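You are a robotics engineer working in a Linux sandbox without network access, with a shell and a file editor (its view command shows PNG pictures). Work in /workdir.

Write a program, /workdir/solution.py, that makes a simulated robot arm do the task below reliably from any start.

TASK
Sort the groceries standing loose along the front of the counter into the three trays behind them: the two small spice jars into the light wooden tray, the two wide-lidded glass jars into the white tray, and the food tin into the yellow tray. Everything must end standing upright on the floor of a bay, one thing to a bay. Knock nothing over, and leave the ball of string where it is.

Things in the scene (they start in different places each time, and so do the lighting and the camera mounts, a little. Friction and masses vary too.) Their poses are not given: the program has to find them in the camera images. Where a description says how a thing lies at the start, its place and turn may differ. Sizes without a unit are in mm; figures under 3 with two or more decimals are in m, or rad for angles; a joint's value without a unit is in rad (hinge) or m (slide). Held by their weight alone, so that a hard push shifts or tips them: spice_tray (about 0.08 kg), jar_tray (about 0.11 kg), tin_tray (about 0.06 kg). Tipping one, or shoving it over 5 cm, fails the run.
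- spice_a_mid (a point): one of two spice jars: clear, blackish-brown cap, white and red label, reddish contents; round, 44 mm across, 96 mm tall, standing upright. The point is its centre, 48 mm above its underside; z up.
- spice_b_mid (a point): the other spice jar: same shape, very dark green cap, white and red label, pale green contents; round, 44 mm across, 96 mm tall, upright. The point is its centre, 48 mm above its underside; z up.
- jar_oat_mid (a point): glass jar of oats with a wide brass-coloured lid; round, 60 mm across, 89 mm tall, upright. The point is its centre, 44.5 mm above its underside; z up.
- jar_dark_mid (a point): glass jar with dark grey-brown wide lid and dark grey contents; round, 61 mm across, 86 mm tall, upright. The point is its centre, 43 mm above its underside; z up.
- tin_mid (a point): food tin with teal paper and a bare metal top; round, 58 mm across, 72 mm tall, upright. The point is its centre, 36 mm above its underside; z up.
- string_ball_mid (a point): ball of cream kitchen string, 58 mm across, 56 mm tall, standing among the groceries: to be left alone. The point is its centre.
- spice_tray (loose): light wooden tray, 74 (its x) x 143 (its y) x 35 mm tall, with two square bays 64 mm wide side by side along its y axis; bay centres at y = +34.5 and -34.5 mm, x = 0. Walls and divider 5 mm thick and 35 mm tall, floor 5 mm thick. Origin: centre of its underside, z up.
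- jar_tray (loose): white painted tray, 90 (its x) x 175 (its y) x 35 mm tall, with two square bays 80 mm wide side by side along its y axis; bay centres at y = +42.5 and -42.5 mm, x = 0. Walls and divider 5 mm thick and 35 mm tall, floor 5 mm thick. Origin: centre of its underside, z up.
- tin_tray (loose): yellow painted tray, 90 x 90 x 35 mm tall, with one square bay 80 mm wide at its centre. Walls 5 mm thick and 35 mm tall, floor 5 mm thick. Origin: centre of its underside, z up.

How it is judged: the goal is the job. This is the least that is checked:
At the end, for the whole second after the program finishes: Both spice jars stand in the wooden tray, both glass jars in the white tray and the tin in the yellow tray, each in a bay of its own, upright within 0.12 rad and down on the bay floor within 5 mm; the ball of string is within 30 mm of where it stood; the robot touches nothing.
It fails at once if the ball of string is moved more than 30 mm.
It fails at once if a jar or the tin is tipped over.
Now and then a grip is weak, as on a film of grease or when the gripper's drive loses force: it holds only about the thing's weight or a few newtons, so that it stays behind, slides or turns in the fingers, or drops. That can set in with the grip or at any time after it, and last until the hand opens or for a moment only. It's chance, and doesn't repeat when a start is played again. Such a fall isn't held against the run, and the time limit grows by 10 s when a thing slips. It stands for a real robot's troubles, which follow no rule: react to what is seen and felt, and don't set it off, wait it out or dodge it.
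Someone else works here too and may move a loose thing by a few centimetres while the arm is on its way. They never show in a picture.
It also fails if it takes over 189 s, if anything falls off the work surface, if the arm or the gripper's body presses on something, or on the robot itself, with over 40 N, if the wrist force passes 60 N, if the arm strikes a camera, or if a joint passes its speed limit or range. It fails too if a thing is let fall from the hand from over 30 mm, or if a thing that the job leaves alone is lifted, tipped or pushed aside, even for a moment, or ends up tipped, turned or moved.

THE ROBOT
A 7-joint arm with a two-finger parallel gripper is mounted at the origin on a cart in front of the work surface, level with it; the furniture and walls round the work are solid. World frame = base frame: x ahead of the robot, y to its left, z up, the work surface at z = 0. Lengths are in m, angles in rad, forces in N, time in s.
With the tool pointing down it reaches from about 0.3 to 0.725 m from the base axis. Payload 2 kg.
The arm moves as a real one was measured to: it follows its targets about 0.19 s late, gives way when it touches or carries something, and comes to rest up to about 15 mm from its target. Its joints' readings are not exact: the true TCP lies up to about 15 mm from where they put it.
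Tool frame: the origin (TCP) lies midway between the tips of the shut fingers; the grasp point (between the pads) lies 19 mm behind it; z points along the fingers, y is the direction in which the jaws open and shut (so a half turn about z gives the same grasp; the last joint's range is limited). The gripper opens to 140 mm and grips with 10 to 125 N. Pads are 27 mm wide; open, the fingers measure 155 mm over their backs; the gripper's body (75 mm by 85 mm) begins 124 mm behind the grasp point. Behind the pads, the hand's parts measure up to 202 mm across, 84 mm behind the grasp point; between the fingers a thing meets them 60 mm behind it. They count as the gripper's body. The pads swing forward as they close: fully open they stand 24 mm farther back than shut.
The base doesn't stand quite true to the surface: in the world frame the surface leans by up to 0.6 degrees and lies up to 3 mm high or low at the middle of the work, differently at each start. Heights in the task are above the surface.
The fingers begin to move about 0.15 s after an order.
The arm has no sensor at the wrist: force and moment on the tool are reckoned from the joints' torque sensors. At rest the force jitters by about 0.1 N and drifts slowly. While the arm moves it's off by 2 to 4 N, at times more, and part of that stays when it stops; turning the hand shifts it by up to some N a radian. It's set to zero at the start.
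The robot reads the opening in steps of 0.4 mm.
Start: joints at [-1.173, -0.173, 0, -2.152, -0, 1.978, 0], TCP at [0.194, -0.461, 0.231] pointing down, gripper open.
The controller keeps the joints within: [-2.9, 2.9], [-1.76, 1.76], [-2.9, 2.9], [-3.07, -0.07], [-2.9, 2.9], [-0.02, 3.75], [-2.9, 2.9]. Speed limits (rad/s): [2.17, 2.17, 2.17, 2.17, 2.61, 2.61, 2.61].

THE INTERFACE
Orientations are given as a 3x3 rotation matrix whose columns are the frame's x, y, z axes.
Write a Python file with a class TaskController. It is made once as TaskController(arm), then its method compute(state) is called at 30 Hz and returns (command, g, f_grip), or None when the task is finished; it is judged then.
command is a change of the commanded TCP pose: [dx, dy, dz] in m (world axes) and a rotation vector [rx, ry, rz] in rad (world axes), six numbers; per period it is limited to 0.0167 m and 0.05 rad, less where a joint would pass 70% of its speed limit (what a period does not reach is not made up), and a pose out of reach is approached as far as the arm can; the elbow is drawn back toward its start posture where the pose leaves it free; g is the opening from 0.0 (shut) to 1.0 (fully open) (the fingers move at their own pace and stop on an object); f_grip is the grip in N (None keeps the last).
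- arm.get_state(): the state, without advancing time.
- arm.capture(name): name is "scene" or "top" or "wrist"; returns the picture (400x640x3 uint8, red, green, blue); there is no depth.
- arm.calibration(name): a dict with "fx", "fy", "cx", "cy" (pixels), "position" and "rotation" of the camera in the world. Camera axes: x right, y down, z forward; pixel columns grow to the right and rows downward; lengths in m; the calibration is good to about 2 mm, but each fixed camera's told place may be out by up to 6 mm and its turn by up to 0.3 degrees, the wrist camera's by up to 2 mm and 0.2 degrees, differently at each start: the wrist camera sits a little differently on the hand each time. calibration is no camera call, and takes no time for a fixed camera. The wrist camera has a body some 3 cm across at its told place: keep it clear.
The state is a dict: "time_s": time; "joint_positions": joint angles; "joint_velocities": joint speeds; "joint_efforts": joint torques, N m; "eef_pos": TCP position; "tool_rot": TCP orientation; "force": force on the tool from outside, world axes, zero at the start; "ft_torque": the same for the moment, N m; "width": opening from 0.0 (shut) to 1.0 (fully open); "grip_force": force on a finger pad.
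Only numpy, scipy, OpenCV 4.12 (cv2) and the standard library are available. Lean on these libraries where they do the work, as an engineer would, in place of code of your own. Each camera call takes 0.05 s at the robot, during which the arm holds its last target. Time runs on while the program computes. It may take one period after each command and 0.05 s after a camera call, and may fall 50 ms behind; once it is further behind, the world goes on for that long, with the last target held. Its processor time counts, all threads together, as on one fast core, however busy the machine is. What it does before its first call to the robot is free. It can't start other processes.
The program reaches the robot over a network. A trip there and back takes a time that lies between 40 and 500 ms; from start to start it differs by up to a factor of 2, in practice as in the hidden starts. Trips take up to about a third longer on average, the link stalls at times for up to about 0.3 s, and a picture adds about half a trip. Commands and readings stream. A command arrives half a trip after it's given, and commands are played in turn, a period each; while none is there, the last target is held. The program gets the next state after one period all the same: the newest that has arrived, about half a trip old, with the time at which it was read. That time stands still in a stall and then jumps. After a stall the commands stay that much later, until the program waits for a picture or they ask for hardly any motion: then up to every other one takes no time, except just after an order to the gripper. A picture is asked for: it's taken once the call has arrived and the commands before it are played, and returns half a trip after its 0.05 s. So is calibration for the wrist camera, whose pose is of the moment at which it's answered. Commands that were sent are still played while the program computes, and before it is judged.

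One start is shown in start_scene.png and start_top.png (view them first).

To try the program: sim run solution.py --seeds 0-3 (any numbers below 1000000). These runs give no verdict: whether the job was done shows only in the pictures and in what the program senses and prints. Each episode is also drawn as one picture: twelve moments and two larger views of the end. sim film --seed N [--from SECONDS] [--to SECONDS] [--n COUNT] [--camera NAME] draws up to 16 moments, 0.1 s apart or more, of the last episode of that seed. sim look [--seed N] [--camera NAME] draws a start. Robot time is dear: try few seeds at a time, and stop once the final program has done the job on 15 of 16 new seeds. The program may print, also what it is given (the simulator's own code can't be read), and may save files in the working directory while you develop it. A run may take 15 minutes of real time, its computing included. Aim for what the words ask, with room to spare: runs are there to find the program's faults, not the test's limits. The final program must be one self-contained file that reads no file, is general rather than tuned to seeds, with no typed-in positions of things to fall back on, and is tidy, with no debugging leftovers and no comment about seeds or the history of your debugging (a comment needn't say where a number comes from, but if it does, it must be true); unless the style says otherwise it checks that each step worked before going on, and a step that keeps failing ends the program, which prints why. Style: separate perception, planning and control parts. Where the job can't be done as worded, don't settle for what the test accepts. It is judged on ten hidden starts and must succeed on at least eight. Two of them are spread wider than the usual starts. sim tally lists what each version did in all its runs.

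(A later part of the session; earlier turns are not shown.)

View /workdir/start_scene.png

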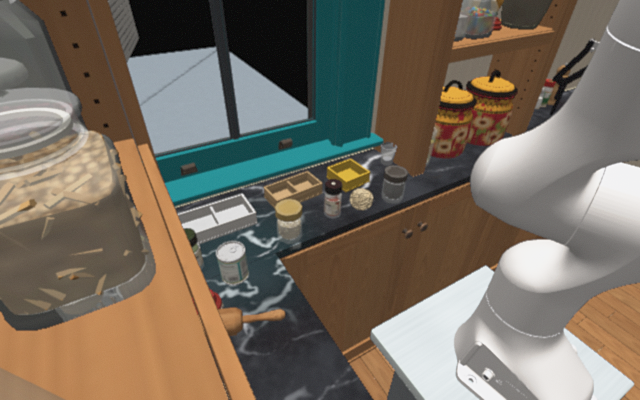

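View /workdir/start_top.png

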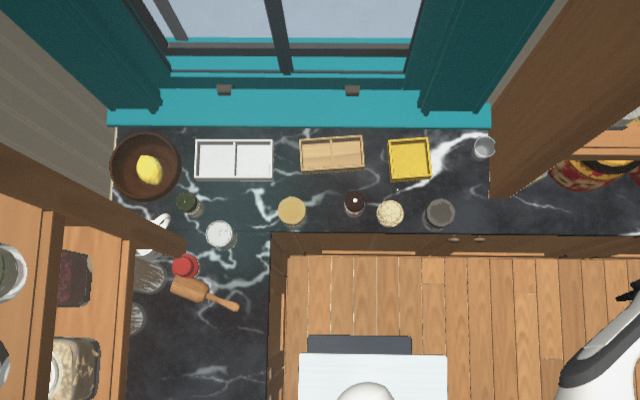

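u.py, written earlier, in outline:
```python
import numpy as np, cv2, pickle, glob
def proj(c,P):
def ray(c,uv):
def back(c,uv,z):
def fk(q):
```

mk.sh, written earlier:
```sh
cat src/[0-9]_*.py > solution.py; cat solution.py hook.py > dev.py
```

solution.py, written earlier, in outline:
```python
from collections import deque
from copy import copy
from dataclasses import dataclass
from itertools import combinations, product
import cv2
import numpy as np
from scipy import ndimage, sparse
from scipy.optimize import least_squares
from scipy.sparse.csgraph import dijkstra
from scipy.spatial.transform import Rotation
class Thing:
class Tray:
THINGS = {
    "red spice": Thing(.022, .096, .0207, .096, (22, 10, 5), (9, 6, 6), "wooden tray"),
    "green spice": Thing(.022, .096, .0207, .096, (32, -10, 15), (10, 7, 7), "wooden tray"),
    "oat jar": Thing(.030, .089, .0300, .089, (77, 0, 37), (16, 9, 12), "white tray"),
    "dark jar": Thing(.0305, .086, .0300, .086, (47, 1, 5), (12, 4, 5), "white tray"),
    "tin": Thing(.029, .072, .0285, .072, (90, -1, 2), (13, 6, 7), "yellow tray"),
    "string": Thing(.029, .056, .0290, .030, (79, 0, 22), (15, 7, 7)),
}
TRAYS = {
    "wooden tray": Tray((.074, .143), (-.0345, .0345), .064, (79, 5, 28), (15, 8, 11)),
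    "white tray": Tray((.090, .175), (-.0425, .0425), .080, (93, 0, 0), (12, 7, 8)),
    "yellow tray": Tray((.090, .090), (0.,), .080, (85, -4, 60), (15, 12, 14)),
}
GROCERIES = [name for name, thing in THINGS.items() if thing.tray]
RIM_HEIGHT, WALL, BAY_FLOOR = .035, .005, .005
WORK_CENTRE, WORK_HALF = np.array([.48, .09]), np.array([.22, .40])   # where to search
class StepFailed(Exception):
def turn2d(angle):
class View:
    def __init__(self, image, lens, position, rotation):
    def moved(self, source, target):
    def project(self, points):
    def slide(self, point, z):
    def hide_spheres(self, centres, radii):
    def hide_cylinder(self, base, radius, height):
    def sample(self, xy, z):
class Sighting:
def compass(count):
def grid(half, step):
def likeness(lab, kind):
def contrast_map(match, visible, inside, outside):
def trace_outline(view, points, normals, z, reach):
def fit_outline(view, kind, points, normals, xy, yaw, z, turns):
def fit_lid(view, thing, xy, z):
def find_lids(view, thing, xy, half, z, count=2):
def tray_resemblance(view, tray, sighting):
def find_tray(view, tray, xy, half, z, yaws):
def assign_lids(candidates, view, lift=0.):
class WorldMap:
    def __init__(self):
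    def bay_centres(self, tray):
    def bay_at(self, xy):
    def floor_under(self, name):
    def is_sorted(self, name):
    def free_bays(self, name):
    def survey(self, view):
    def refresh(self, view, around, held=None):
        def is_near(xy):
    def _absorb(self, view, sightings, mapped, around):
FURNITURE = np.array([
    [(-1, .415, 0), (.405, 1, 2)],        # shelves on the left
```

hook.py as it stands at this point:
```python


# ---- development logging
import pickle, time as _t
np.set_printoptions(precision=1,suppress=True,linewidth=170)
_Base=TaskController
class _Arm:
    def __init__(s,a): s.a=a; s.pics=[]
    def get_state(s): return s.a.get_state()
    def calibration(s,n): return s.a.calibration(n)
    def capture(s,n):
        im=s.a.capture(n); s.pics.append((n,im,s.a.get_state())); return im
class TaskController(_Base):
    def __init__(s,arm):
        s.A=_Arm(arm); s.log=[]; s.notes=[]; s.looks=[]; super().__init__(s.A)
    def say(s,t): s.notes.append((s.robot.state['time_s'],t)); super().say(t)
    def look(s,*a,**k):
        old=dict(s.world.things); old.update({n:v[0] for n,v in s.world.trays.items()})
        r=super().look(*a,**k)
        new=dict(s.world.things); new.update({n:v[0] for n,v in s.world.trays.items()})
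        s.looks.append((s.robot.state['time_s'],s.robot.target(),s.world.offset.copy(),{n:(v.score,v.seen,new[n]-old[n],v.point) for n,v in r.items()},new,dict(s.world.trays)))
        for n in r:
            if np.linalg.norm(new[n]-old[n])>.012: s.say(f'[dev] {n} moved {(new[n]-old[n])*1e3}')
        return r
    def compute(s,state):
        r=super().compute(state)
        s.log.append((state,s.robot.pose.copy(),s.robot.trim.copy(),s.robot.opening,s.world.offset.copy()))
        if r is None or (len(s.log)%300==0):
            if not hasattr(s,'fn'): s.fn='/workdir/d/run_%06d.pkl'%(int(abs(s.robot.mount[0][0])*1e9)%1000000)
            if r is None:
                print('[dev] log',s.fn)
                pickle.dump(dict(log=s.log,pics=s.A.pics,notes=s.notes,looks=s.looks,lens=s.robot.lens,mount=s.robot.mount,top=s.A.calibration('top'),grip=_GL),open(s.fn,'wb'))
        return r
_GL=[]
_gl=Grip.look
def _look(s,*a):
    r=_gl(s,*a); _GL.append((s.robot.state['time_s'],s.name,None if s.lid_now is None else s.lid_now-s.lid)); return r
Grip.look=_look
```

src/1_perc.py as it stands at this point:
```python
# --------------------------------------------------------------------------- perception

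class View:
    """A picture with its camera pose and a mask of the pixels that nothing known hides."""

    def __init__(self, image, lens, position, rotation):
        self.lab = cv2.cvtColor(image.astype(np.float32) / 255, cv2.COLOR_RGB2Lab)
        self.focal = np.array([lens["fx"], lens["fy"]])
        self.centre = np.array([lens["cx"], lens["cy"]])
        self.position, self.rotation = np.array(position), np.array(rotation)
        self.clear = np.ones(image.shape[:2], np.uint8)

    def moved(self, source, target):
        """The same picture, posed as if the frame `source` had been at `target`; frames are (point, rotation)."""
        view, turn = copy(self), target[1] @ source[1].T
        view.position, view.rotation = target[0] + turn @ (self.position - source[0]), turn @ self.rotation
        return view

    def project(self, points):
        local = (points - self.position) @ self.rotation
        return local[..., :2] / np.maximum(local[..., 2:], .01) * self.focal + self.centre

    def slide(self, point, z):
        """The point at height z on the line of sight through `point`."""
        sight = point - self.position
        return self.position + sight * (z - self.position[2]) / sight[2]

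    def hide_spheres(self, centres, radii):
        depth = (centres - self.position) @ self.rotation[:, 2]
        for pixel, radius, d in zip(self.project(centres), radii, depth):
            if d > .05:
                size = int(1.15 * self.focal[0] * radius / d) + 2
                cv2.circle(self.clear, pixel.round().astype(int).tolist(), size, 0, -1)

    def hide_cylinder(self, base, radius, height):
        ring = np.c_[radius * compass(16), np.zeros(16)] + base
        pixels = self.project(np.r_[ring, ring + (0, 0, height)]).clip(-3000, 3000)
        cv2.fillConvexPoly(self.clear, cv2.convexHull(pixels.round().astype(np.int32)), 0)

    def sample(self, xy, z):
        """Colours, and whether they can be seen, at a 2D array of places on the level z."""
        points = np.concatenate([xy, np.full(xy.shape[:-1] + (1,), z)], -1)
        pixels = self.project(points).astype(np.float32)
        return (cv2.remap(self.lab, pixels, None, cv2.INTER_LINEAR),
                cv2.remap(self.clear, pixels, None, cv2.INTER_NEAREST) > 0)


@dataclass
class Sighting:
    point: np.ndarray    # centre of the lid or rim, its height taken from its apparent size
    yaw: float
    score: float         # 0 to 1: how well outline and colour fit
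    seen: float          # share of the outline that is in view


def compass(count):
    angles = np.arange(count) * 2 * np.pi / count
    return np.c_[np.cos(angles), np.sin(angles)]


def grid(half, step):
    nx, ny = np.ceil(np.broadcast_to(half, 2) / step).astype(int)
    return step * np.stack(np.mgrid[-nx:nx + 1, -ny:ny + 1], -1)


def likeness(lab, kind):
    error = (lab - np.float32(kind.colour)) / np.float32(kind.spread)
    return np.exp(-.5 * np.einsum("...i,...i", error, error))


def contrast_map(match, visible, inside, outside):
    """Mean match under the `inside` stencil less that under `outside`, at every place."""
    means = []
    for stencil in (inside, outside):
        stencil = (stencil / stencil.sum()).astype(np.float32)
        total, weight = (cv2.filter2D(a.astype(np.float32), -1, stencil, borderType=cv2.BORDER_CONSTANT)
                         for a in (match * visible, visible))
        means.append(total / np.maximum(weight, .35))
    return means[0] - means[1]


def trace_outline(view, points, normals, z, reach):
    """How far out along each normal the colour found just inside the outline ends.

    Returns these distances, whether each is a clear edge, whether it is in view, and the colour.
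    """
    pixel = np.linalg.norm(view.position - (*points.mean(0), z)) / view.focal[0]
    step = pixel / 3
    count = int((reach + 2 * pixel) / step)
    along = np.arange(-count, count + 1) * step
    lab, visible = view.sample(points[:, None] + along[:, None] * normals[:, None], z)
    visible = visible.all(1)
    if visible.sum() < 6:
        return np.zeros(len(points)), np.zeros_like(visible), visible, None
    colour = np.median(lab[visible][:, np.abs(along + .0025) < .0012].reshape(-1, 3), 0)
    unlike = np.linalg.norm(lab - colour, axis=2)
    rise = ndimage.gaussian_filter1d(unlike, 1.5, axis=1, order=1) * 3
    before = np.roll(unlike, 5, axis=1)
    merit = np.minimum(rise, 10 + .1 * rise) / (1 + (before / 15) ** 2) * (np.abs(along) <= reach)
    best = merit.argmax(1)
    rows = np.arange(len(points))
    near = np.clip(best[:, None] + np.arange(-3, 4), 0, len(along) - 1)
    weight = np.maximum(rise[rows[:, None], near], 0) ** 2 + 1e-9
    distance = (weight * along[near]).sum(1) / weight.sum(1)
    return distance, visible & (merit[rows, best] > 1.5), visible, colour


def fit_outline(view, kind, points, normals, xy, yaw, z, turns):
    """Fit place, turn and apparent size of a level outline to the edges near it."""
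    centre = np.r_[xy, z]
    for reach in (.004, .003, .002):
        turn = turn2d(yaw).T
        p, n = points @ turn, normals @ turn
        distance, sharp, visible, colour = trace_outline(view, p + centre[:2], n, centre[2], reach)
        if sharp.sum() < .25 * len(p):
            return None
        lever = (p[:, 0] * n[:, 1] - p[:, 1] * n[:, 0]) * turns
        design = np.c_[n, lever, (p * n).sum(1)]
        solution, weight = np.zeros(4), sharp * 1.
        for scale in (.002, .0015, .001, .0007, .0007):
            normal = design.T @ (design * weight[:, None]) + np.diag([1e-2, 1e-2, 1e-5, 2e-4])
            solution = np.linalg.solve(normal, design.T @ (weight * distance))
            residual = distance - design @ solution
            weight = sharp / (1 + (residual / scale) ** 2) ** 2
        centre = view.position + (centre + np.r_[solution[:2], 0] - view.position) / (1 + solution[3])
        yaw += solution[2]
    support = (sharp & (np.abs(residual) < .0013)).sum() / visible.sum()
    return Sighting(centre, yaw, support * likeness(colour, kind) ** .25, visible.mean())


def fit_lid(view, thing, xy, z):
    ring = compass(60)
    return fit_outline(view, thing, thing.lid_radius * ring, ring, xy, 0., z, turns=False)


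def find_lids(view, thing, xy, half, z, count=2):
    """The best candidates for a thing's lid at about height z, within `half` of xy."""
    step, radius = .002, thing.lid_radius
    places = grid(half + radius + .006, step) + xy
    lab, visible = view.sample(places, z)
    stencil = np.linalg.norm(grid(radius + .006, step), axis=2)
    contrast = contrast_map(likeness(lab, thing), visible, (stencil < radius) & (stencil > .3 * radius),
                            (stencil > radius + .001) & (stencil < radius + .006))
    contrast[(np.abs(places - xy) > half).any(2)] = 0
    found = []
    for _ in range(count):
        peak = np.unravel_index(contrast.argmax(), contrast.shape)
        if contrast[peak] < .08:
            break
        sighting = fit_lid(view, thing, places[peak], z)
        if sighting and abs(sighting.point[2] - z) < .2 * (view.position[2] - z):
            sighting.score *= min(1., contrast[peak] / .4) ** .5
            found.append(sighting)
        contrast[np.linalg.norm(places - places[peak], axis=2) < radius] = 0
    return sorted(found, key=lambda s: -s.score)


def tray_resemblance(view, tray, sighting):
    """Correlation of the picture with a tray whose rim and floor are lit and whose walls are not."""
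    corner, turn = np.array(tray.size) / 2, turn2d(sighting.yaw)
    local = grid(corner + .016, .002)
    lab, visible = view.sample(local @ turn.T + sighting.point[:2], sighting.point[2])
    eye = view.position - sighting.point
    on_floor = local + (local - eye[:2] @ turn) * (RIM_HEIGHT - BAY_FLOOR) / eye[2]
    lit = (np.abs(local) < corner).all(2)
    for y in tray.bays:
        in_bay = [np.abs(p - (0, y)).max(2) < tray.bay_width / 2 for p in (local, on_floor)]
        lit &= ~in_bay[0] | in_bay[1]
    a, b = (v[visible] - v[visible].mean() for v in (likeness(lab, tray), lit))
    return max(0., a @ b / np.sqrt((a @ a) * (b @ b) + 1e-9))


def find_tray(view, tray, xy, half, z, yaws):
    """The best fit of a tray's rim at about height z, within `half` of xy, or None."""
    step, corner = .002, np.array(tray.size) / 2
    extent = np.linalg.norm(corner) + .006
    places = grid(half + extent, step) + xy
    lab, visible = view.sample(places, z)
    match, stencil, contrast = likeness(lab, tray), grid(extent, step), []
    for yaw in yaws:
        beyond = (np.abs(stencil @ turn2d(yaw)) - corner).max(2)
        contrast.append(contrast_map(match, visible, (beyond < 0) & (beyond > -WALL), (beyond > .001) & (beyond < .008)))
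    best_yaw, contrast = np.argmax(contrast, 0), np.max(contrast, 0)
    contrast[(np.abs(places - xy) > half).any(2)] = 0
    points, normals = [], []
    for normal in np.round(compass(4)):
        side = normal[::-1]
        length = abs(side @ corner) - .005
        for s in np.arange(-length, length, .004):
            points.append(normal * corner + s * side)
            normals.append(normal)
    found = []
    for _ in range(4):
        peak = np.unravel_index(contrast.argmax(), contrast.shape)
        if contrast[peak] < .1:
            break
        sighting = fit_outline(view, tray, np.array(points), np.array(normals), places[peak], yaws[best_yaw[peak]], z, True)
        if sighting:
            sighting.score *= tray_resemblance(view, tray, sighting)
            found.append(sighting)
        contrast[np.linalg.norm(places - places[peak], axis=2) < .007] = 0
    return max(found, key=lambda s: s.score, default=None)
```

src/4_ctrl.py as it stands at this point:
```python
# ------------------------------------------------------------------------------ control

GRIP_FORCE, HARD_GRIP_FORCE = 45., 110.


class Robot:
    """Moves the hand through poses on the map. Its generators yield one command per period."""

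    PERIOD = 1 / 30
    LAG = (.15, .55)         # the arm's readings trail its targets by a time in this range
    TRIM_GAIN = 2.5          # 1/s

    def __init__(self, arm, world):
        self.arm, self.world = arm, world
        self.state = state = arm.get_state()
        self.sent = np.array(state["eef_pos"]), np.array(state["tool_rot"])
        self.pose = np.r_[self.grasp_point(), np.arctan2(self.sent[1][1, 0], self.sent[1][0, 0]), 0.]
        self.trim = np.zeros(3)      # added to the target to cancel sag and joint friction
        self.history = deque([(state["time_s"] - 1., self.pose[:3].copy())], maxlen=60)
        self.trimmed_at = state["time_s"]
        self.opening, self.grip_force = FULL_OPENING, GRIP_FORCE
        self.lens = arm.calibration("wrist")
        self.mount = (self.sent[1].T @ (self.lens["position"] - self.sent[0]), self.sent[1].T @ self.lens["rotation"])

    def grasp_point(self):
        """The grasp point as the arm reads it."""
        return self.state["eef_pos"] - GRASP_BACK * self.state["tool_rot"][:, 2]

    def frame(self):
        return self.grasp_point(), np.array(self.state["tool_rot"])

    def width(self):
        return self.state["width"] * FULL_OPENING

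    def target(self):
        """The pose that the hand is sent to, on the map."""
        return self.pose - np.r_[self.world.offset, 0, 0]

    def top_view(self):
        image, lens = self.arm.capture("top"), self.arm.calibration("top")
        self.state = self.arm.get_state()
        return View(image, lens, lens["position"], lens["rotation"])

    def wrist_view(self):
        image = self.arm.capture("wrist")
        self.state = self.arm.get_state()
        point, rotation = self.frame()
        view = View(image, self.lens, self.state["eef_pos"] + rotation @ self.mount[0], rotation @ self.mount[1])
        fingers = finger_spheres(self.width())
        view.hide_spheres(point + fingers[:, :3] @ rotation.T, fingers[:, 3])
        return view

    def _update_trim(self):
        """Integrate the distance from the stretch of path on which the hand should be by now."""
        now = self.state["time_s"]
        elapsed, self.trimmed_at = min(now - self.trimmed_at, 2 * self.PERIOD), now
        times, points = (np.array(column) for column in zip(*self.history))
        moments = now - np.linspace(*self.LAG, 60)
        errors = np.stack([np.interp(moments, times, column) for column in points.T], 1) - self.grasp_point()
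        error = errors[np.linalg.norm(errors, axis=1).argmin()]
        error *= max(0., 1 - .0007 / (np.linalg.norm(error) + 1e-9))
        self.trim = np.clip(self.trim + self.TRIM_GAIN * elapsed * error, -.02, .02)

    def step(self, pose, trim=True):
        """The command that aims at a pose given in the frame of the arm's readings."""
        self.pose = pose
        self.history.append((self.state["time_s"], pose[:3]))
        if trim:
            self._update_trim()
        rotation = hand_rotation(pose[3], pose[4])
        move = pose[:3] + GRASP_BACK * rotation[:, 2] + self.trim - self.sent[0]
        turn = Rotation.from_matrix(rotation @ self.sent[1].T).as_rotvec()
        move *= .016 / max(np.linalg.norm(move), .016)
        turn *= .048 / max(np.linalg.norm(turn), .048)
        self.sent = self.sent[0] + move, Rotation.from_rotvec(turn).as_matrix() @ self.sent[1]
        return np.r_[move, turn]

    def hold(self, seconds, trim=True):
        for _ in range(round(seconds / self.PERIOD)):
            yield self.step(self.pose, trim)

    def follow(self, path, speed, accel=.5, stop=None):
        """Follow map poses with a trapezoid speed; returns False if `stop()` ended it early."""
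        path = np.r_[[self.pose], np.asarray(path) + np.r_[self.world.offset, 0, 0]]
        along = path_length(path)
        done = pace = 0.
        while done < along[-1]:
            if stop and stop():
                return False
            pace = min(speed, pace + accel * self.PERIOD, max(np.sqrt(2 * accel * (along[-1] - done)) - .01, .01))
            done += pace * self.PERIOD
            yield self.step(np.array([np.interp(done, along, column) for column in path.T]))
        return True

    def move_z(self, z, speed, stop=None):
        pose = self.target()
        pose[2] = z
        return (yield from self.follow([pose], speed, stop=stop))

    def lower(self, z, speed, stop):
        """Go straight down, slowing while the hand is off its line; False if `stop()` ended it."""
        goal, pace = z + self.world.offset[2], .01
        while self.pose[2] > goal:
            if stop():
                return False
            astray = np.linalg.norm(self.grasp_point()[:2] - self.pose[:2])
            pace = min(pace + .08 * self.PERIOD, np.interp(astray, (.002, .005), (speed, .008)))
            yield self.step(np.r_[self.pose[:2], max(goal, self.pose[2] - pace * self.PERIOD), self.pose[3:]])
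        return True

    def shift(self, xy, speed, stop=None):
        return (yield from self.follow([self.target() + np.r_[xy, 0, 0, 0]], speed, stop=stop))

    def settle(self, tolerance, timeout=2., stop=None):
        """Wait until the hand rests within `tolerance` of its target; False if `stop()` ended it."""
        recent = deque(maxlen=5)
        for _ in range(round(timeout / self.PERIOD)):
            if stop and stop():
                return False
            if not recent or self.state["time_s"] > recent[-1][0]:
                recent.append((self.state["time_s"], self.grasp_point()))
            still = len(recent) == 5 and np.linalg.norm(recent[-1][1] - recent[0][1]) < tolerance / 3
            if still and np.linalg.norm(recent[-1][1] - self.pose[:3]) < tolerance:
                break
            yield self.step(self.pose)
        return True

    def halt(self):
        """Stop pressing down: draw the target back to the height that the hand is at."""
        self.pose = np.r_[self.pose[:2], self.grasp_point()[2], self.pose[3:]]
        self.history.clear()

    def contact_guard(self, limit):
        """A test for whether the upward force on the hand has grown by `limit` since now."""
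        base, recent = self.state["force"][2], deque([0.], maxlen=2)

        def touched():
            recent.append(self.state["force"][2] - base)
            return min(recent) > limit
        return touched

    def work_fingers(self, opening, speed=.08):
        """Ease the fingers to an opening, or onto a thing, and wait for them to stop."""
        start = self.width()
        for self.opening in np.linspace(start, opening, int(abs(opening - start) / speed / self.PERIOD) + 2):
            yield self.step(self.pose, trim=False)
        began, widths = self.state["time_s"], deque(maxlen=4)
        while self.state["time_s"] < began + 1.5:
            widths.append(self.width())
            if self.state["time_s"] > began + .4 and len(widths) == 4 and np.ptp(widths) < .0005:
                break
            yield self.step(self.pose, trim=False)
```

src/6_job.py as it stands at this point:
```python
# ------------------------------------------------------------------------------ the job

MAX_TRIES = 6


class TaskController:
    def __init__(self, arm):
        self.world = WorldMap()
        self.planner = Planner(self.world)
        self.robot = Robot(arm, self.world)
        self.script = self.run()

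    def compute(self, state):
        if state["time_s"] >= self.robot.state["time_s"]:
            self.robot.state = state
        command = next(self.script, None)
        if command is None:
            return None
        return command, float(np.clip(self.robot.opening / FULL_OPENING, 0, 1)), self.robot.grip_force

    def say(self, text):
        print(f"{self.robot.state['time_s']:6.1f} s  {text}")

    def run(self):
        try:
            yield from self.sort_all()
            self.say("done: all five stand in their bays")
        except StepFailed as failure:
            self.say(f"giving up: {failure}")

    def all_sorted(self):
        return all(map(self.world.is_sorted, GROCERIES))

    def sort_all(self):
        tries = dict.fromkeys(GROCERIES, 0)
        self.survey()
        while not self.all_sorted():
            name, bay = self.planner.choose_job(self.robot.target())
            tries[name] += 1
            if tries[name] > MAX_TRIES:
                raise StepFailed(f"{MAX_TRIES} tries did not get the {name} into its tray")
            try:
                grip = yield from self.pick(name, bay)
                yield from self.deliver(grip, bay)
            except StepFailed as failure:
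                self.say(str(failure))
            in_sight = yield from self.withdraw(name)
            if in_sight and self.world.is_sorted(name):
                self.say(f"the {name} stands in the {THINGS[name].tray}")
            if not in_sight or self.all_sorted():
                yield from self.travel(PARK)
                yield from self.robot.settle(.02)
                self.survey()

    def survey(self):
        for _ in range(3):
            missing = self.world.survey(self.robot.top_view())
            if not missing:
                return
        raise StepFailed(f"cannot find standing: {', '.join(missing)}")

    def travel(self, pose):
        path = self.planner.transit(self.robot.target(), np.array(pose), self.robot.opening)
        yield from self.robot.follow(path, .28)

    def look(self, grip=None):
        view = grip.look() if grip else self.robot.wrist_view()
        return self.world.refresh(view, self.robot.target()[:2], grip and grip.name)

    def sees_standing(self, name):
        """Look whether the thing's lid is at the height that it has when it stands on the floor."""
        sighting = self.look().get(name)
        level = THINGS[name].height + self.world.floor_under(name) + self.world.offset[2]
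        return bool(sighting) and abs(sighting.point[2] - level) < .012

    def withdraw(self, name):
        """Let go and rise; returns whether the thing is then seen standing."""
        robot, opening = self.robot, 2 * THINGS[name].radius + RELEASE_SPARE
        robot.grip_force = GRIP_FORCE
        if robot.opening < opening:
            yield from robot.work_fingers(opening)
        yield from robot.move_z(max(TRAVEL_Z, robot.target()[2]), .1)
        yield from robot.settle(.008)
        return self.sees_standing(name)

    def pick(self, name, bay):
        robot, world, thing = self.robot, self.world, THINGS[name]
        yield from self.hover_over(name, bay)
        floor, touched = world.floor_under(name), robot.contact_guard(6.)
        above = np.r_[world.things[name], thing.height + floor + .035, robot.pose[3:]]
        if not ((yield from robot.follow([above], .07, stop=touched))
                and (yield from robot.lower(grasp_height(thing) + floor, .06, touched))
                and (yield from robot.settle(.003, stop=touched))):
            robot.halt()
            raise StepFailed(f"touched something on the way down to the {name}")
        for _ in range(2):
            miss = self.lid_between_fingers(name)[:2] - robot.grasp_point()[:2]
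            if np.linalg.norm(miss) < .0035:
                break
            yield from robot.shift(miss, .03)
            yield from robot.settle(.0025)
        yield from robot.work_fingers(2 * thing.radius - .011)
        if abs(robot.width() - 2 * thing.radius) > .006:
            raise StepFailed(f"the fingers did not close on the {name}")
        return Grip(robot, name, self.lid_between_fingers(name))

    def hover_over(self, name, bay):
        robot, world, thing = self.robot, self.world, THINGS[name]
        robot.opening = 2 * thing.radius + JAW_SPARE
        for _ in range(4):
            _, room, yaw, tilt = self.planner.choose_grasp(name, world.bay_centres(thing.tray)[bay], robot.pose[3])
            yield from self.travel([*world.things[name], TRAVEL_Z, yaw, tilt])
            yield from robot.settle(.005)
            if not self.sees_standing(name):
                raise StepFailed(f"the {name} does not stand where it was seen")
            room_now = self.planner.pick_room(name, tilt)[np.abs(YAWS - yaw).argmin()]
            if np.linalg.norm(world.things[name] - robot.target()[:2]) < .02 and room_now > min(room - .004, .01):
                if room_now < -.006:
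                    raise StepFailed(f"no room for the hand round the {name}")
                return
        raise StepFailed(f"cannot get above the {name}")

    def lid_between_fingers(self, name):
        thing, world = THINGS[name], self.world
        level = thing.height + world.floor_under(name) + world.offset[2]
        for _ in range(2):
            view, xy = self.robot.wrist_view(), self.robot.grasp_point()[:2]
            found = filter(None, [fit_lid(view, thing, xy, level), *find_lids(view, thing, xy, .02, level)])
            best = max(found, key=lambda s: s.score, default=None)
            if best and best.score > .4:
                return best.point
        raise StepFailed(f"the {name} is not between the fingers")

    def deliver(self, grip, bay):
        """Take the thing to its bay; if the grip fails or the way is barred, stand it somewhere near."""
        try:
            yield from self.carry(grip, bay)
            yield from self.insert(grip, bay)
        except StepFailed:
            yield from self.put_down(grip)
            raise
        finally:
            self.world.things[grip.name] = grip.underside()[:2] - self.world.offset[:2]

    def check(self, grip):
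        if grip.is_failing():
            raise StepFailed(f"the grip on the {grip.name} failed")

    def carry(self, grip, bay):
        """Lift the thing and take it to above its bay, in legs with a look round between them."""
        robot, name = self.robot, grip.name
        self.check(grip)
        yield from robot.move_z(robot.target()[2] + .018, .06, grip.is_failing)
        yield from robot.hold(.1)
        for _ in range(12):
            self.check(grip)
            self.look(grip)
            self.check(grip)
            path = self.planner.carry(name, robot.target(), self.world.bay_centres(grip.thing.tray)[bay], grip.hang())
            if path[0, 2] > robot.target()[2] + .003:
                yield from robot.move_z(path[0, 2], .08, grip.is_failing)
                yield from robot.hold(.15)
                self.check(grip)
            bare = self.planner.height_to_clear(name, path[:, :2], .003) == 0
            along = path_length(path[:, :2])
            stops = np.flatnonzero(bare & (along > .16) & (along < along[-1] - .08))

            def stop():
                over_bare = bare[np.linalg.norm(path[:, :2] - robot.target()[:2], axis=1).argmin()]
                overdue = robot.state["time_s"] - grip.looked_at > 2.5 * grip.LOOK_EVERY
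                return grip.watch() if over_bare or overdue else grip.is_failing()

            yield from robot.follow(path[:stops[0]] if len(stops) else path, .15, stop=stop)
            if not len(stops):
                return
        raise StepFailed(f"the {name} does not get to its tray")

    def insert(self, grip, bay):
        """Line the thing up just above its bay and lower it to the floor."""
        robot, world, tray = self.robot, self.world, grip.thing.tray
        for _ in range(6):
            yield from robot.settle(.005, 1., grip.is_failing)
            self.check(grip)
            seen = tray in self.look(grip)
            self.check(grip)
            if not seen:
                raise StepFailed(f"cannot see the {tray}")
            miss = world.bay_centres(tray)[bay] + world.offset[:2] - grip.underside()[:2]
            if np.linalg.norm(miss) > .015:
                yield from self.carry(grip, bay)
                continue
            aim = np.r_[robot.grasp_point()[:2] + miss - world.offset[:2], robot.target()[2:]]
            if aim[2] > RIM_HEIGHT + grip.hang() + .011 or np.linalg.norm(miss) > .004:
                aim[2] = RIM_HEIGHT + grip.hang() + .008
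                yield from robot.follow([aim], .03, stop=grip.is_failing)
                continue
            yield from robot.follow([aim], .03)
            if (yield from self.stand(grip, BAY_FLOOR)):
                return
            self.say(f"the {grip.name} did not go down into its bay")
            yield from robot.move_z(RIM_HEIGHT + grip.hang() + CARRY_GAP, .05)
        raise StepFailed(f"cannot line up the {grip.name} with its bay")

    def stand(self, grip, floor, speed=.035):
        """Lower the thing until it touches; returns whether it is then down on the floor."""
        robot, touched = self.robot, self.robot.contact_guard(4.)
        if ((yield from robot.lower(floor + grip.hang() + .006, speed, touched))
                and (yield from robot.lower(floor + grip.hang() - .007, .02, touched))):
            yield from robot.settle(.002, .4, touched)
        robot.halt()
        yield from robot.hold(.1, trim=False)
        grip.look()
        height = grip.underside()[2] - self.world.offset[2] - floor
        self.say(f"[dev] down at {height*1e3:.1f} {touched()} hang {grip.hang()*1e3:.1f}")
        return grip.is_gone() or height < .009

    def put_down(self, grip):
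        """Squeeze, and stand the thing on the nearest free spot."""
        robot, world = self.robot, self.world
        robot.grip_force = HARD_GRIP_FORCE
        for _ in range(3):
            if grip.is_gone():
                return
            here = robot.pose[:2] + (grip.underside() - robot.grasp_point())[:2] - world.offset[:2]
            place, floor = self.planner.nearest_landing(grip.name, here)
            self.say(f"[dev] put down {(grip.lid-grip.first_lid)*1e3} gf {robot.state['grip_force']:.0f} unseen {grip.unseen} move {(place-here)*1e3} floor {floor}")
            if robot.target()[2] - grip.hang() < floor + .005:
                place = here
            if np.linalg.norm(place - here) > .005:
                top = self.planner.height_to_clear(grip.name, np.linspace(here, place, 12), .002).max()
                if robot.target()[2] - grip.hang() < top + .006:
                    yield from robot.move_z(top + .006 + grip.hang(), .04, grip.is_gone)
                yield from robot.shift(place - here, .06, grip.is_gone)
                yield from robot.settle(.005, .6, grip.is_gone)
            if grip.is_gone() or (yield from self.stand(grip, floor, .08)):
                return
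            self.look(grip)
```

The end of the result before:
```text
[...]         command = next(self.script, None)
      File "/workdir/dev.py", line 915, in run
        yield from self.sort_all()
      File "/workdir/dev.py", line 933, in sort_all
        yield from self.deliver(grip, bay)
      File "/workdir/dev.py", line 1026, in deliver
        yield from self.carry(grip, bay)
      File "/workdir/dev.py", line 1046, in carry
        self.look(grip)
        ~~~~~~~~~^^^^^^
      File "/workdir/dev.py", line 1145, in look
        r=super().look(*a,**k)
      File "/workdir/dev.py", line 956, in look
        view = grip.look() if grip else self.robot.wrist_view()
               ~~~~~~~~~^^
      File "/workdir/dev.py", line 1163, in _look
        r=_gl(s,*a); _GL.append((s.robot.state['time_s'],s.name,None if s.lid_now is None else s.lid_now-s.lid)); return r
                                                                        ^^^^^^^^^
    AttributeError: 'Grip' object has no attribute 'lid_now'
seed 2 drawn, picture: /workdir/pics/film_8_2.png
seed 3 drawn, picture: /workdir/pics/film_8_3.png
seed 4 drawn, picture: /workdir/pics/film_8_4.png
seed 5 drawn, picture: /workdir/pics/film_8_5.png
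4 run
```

```bash
cd /workdir; sed -i 's/None if s.lid_now is None else s.lid_now-s.lid/None if s.unseen else s.lid-s.first_lid/' hook.py
cat > t4.py <<'E'
from u import *
from solution import *
out=[]
for f,ts in (('490353',(6.2,9,12.6,20.4)),('490002',(6,14,17.2,26.2))):
  D=pickle.load(open(f'd/run_{f}.pkl','rb'))
  for tt in ts:
    n,im,st=min(D['pics'],key=lambda p:abs(p[2]['time_s']-tt));R=st['tool_rot'];g=st['eef_pos']-.019*R[:,2]
    v=View(im,D['lens'],st['eef_pos']+R@D['mount'][0],R@D['mount'][1]);fs=finger_spheres(st['width']*.14);v.hide_spheres(g+fs[:,:3]@R.T,fs[:,3])
    off=min(D['log'],key=lambda l:abs(l[0]['time_s']-tt))[4]
    th=THINGS['red spice'];print(st['time_s'],g,off,fit_lid(v,th,g[:2],.096+off[2]),find_lids(v,th,g[:2],.03,.096+off[2]))
    print('   ',np.median(v.sample((compass(30)*.013+g[:2])[None],.096+off[2])[0][0],0))
    o=im[...,::-1].copy();o[v.clear==0,0]=120;out.append(cv2.resize(o[140:320,210:390],None,fx=2.6,fy=2.6,interpolation=cv2.INTER_CUBIC))
cv2.imwrite('m.png',np.vstack([np.hstack(out[k:k+4]) for k in (0,4)]))
E
python3 t4.py
```

View /workdir/m.png

```text
6.4083 [0.4604 0.2684 0.1544] [0. 0. 0.] Sighting(point=array([0.4581, 0.2583, 0.068 ]), yaw=np.float64(0.0), score=np.float64(0.09625729322433471), seen=np.float64(1.0)) [Sighting(point=array([0.4551, 0.2903, 0.0981]), yaw=np.float64(0.0), score=np.float64(0.9408377269903818), seen=np.float64(1.0)), Sighting(point=array([0.4469, 0.2638, 0.0849]), yaw=np.float64(0.0), score=np.float64(0.03948563650403682), seen=np.float64(1.0))]
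    [46.4826 -2.2137  1.7702]
8.175 [0.4545 0.2916 0.1562] [ 0.0071 -0.0017  0.0004] Sighting(point=array([0.4551, 0.2897, 0.0986]), yaw=np.float64(0.0), score=np.float64(0.9414080729087193), seen=np.float64(1.0)) [Sighting(point=array([0.4551, 0.2897, 0.0987]), yaw=np.float64(0.0), score=np.float64(0.941471666097641), seen=np.float64(1.0)), Sighting(point=array([0.4394, 0.3101, 0.1058]), yaw=np.float64(0.0), score=np.float64(0.017025565322809893), seen=np.float64(1.0))]
    [28.1282 10.3933  6.5844]
12.6417 [0.4548 0.2909 0.0724] [ 0.0071 -0.0017  0.0004] None []
    [27.1648 10.1925  6.1552]
20.4167 [0.4564 0.291  0.0752] [ 0.0068 -0.0003  0.0017] None []
    [27.2251  9.8363  5.9926]
7.35 [0.4624 0.2178 0.157 ] [0. 0. 0.] Sighting(point=array([0.4706, 0.2155, 0.0975]), yaw=np.float64(0.0), score=np.float64(0.4772360255320867), seen=np.float64(1.0)) [Sighting(point=array([0.4726, 0.2114, 0.102 ]), yaw=np.float64(0.0), score=np.float64(0.89473504225413), seen=np.float64(1.0)), Sighting(point=array([0.4721, 0.2352, 0.0992]), yaw=np.float64(0.0), score=np.float64(0.07375084009072452), seen=np.float64(1.0))]
    [26.2964  6.6572  4.3213]
14.0083 [0.4746 0.2143 0.0746] [ 0.0095 -0.0093  0.0037] None []
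    [29.7815  8.3597  4.7592]
17.4417 [0.4742 0.2119 0.1547] [ 0.0114 -0.008   0.0032] Sighting(point=array([0.4762, 0.2124, 0.1012]), yaw=np.float64(0.0), score=np.float64(0.8674365202585856), seen=np.float64(1.0)) [Sighting(point=array([0.4762, 0.2124, 0.1012]), yaw=np.float64(0.0), score=np.float64(0.8675258080164592), seen=np.float64(1.0)), Sighting(point=array([0.4703, 0.2268, 0.0714]), yaw=np.float64(0.0), score=np.float64(0.0746100334357167), seen=np.float64(1.0))]
    [28.2847  8.17    4.2911]
26.4333 [0.4775 0.2148 0.1537] [ 0.011 -0.008  0.001] Sighting(point=array([0.4718, 0.219 , 0.1176]), yaw=np.float64(0.0), score=np.float64(0.6464433670043945), seen=np.float64(1.0)) [Sighting(point=array([0.4719, 0.2189, 0.1173]), yaw=np.float64(0.0), score=np.float64(0.6481485962867737), seen=np.float64(1.0)), Sighting(point=array([0.4714, 0.2365, 0.1142]), yaw=np.float64(0.0), score=np.float64(0.056433135390440724), seen=np.float64(1.0))]
    [24.9219  6.7553  3.7155]
```

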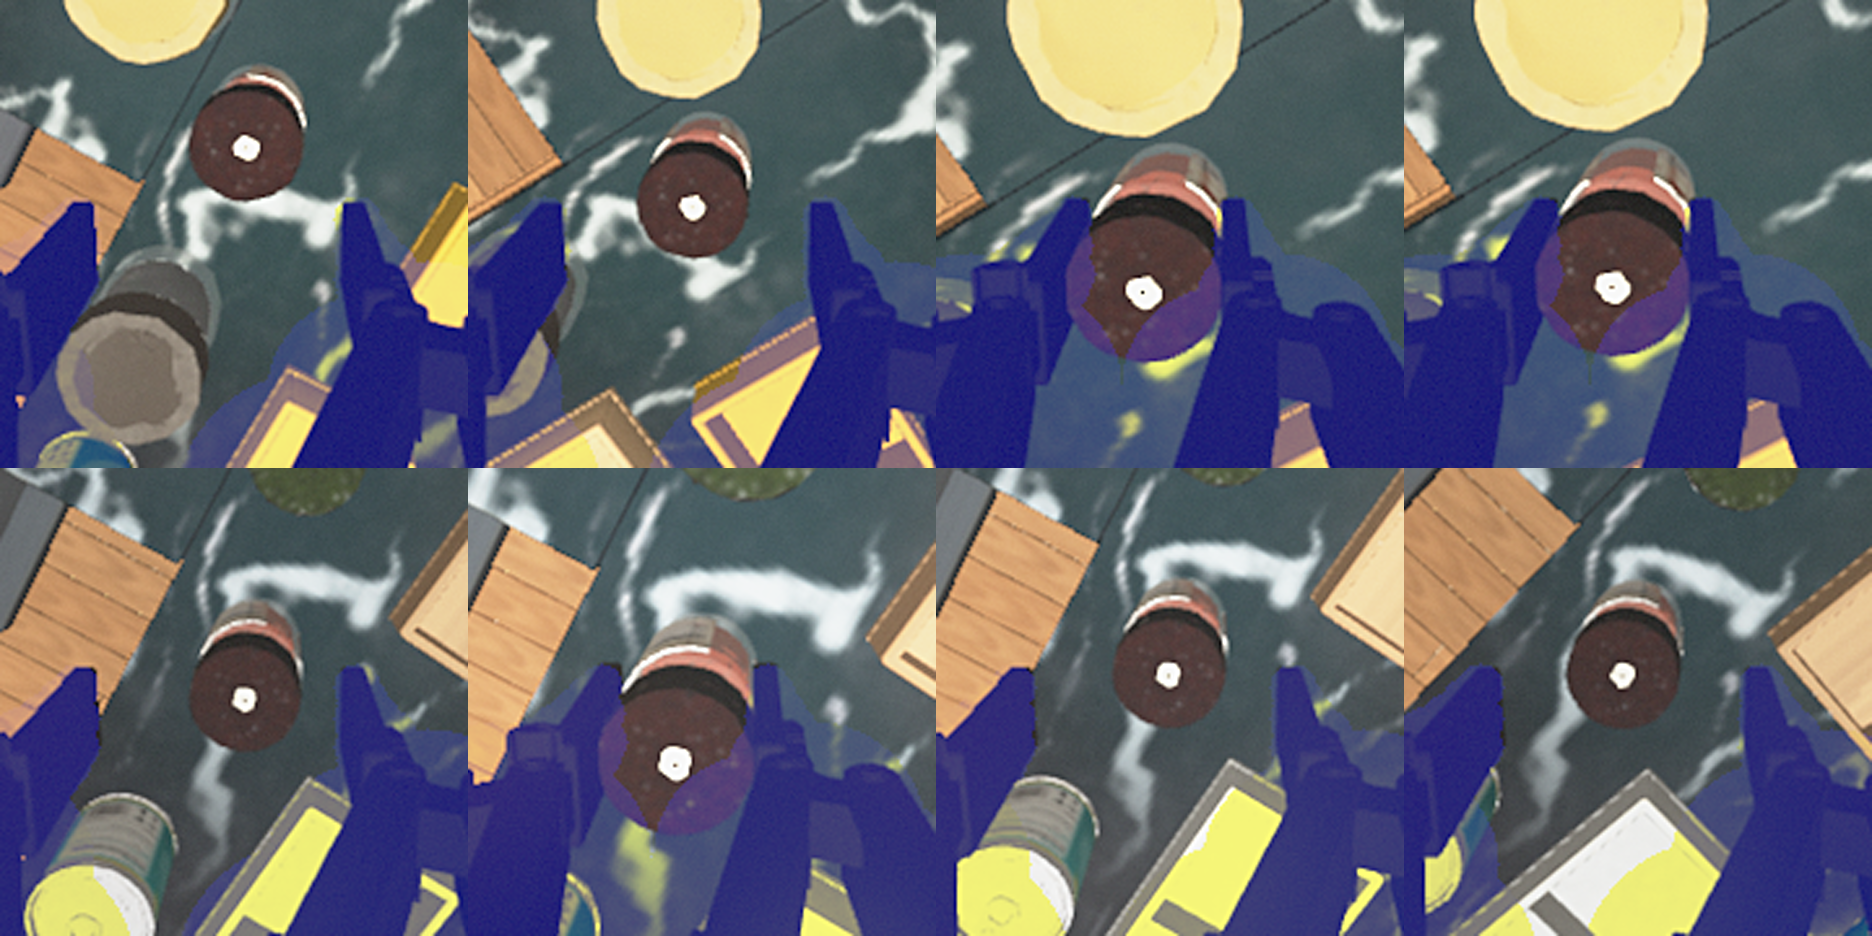

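```bash
cd /workdir; python3 - <<'E'
s=open('src/1_perc.py').read()
s=s.replace("size = int(1.15 * self.focal[0] * radius / d) + 2","size = int(self.focal[0] * radius / d) + 2")
s=s.replace("    unlike = np.linalg.norm(lab - colour, axis=2)\n","    unlike = np.linalg.norm(lab - colour, axis=2) * np.clip(60 / (colour[0] + 5), 1, 2.5)\n")
s=s.replace("merit = np.minimum(rise, 10 + .1 * rise) / (1 + (before / 15) ** 2)","merit = np.minimum(rise, 6 + .05 * rise) / (1 + (before / 15) ** 2)")
open('src/1_perc.py','w').write(s)
s=open('src/4_ctrl.py').read()
a=s.index("    def wrist_view(");b=s.index("    def _update_trim")
s=s[:a]+'''    def wrist_view(self):
        image = self.arm.capture("wrist")
        self.state = self.arm.get_state()
        point, rotation = self.state["eef_pos"], self.state["tool_rot"]
        return View(image, self.lens, point + rotation @ self.mount[0], rotation @ self.mount[1])

    def hide_fingers(self, view):
        (point, rotation), fingers = self.frame(), finger_spheres(self.width())
        view.hide_spheres(point + fingers[:, :3] @ rotation.T, fingers[:, 3])

'''+s[b:]
open('src/4_ctrl.py','w').write(s)
s=open('src/6_job.py').read()
s=s.replace("""self.robot.wrist_view()
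        return self.world.refresh""","""self.robot.wrist_view()
        self.robot.hide_fingers(view)
        return self.world.refresh""")
open('src/6_job.py','w').write(s)
E
sh mk.sh
cat > t5.py <<'E'
from u import *
from solution import *
import sys,collections
S=collections.defaultdict(list)
for f in sys.argv[1:]:
  D=pickle.load(open(f,'rb'))
  for L in D['looks']:
    n,im,st=min(D['pics'],key=lambda p:abs(p[2]['time_s']-L[0]));R=st['tool_rot'];g=st['eef_pos']-.019*R[:,2]
    v=View(im,D['lens'],st['eef_pos']+R@D['mount'][0],R@D['mount'][1]);fs=finger_spheres(st['width']*.14);v.hide_spheres(g+fs[:,:3]@R.T,fs[:,3])
    w=WorldMap();w.things=dict(L[4]);w.trays=dict(L[5]);w.offset=L[2].copy();held=None
    if st['grip_force']>1:
        held=min(GROCERIES,key=lambda n:0 if any(a[1]==n and abs(a[0]-L[0])<.1 for a in D['grip']) else 1);t=THINGS[held];v.hide_cylinder(g-[0,0,grasp_height(t)],t.radius+.003,t.height)
    r=w.refresh(v,L[1][:2],held)
    for n,s in r.items():
        lv=.035 if n in TRAYS else THINGS[n].lid_height+w.floor_under(n)
        S[n].append([(s.point[2]-lv-w.offset[2])*1e3,s.score,s.seen])
        if abs(S[n][-1][0])>9 and n!='string': print(f,L[0],n,np.array(S[n][-1]))
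for n in S: a=np.array(S[n]);print(n,len(a),'dz %.1f sd %.1f'%(a[:,0].mean(),a[:,0].std()),'score',np.percentile(a[:,1],[0,10,50]))
E
python3 t5.py d/run*.pkl; sed -i 's/;v.hide_spheres.*//' t4.py; python3 t4.py | cut -c1-200;  cat src/0_head.py src/1_perc.py > perc.py; python3 t1.py | head -38
```

```text
6.4083 [0.4604 0.2684 0.1544] [0. 0. 0.] Sighting(point=array([0.4593, 0.2681, 0.1065]), yaw=np.float64(0.0), score=np.float64(0.08173478792111079), seen=np.float64(1.0)) [Sighting(point=array([0.4552
    [46.4826 -2.2137  1.7702]
8.175 [0.4545 0.2916 0.1562] [ 0.0071 -0.0017  0.0004] Sighting(point=array([0.4551, 0.2897, 0.0986]), yaw=np.float64(0.0), score=np.float64(0.9571963548660278), seen=np.float64(1.0)) [Sighting(point=
    [28.1282 10.3933  6.5844]
12.6417 [0.4548 0.2909 0.0724] [ 0.0071 -0.0017  0.0004] Sighting(point=array([0.4536, 0.2926, 0.0976]), yaw=np.float64(0.0), score=np.float64(0.941212369998296), seen=np.float64(1.0)) [Sighting(point
    [27.1648 10.1925  6.1552]
20.4167 [0.4564 0.291  0.0752] [ 0.0068 -0.0003  0.0017] Sighting(point=array([0.4546, 0.2931, 0.0979]), yaw=np.float64(0.0), score=np.float64(0.9422861864169438), seen=np.float64(1.0)) [Sighting(poin
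    [27.2251  9.8363  5.9926]
7.35 [0.4624 0.2178 0.157 ] [0. 0. 0.] Sighting(point=array([0.46  , 0.2216, 0.1062]), yaw=np.float64(0.0), score=np.float64(0.15470445255438486), seen=np.float64(1.0)) [Sighting(point=array([0.4726, 
    [26.2964  6.6572  4.3213]
14.0083 [0.4746 0.2143 0.0746] [ 0.0095 -0.0093  0.0037] Sighting(point=array([0.475 , 0.2152, 0.1   ]), yaw=np.float64(0.0), score=np.float64(0.9145058989524841), seen=np.float64(1.0)) [Sighting(poin
    [29.7815  8.3597  4.7592]
17.4417 [0.4742 0.2119 0.1547] [ 0.0114 -0.008   0.0032] Sighting(point=array([0.4763, 0.2121, 0.1004]), yaw=np.float64(0.0), score=np.float64(0.9290600419044495), seen=np.float64(1.0)) [Sighting(poin
    [28.2847  8.17    4.2911]
26.4333 [0.4775 0.2148 0.1537] [ 0.011 -0.008  0.001] Sighting(point=array([0.4753, 0.2125, 0.1007]), yaw=np.float64(0.0), score=np.float64(0.9545260071754456), seen=np.float64(1.0)) [Sighting(point=a
    [24.9219  6.7553  3.7155]
1.5847861766815186
red spice
  [ 0.465   0.0985 -0.0353 18.9643  3.5164  2.6775  0.3428 -0.2309]
  [ 0.7847  0.1706  0.0565 23.074   6.6962  4.463   0.4407  0.0943]
  [ 0.8845  0.2437  0.1282 29.924   8.3594  6.0575  0.5037  0.3822]
green spice
  [ 0.6247  0.     -0.0143 29.5879 -9.8053  7.9809  0.3392 -0.2009]
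  [ 0.8447  0.1356  0.0148 33.682  -8.0245 12.7572  0.4448  0.1552]
  [ 0.9525  0.2529  0.0857 39.8392 -5.5859 15.2453  0.4904  0.4038]
oat jar
  [ 0.8257  0.2912 -0.0082 67.943  -2.7388 27.2431  0.3417 -0.2009]
  [ 0.9239  0.5364  0.008  76.2175 -0.2091 31.6492  0.4479  0.1332]
  [ 0.9784  0.8136  0.0187 81.6055  2.9942 35.8921  0.4845  0.3928]
dark jar
  [ 0.7602  0.1767 -0.022  43.7568 -1.3624  3.6668  0.3406 -0.2119]
  [ 0.9476  0.3349 -0.0067 48.089   0.0797  5.746   0.4438  0.1471]
  [ 0.9895  0.5523  0.0051 51.7625  1.2882  9.7085  0.4965  0.3894]
tin
  [ 0.6823  0.2179  0.0011 81.7941 -2.7927  0.5331  0.3421 -0.185 ]
  [ 0.8087  0.2507  0.0363 87.603  -1.4041  2.9326  0.4568  0.0966]
  [ 0.9112  0.3128  0.0501 90.9447 -0.7348  8.2926  0.5222  0.3862]
string
  [ 0.7768  0.1119  0.0404 71.8739 -2.6638 19.4495  0.4428 -0.1238]
  [ 0.9212  0.3391  0.0676 78.7182 -0.8771 21.7881  0.4612  0.1442]
  [ 0.9953  0.8268  0.092  84.559   0.8922 26.4043  0.4898  0.3989]
wooden tray
  [ 0.7635 -0.1041 -0.006  69.4791 -3.259  24.6734  0.5527 -0.1175]
  [ 0.9158 -0.0314  0.0165 81.6102  2.3266 28.3249  0.5803  0.101 ]
  [ 0.9637  0.0853  0.0336 88.7225  8.2159 34.1089  0.606   0.3296]
white tray
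  [ 0.6817 -0.1046 -0.0066 91.323  -2.6041 -1.0521  0.557  -0.1042]
  [ 0.8886 -0.0124  0.0132 94.5023 -0.7966  1.2442  0.5763  0.0601]
  [ 0.9616  0.0915  0.0257 97.0459  0.1875  6.0244  0.5936  0.2926]
yellow tray
  [  0.7438  -0.1032  -0.0078  77.0754 -12.7509  54.1865   0.5363  -0.1446]
  [ 0.8743 -0.0133  0.0226 85.901  -5.7693 57.7683  0.581   0.1528]
  [ 0.9593  0.0931  0.0371 92.4871  2.6023 59.482   0.6015  0.3536]
[ 0.4548 -0.0961  0.198 ]
Traceback (most recent call last):
  File "/workdir/t5.py", line 13, in <module>
    r=w.refresh(v,L[1][:2],held)
  File "/workdir/solution.py", line 344, in refresh
    mapped = {name: np.r_[xy, THINGS[name].lid_height + self.floor_under(name)]
                              ~~~~~~^^^^^^
KeyError: 'wooden tray'
```

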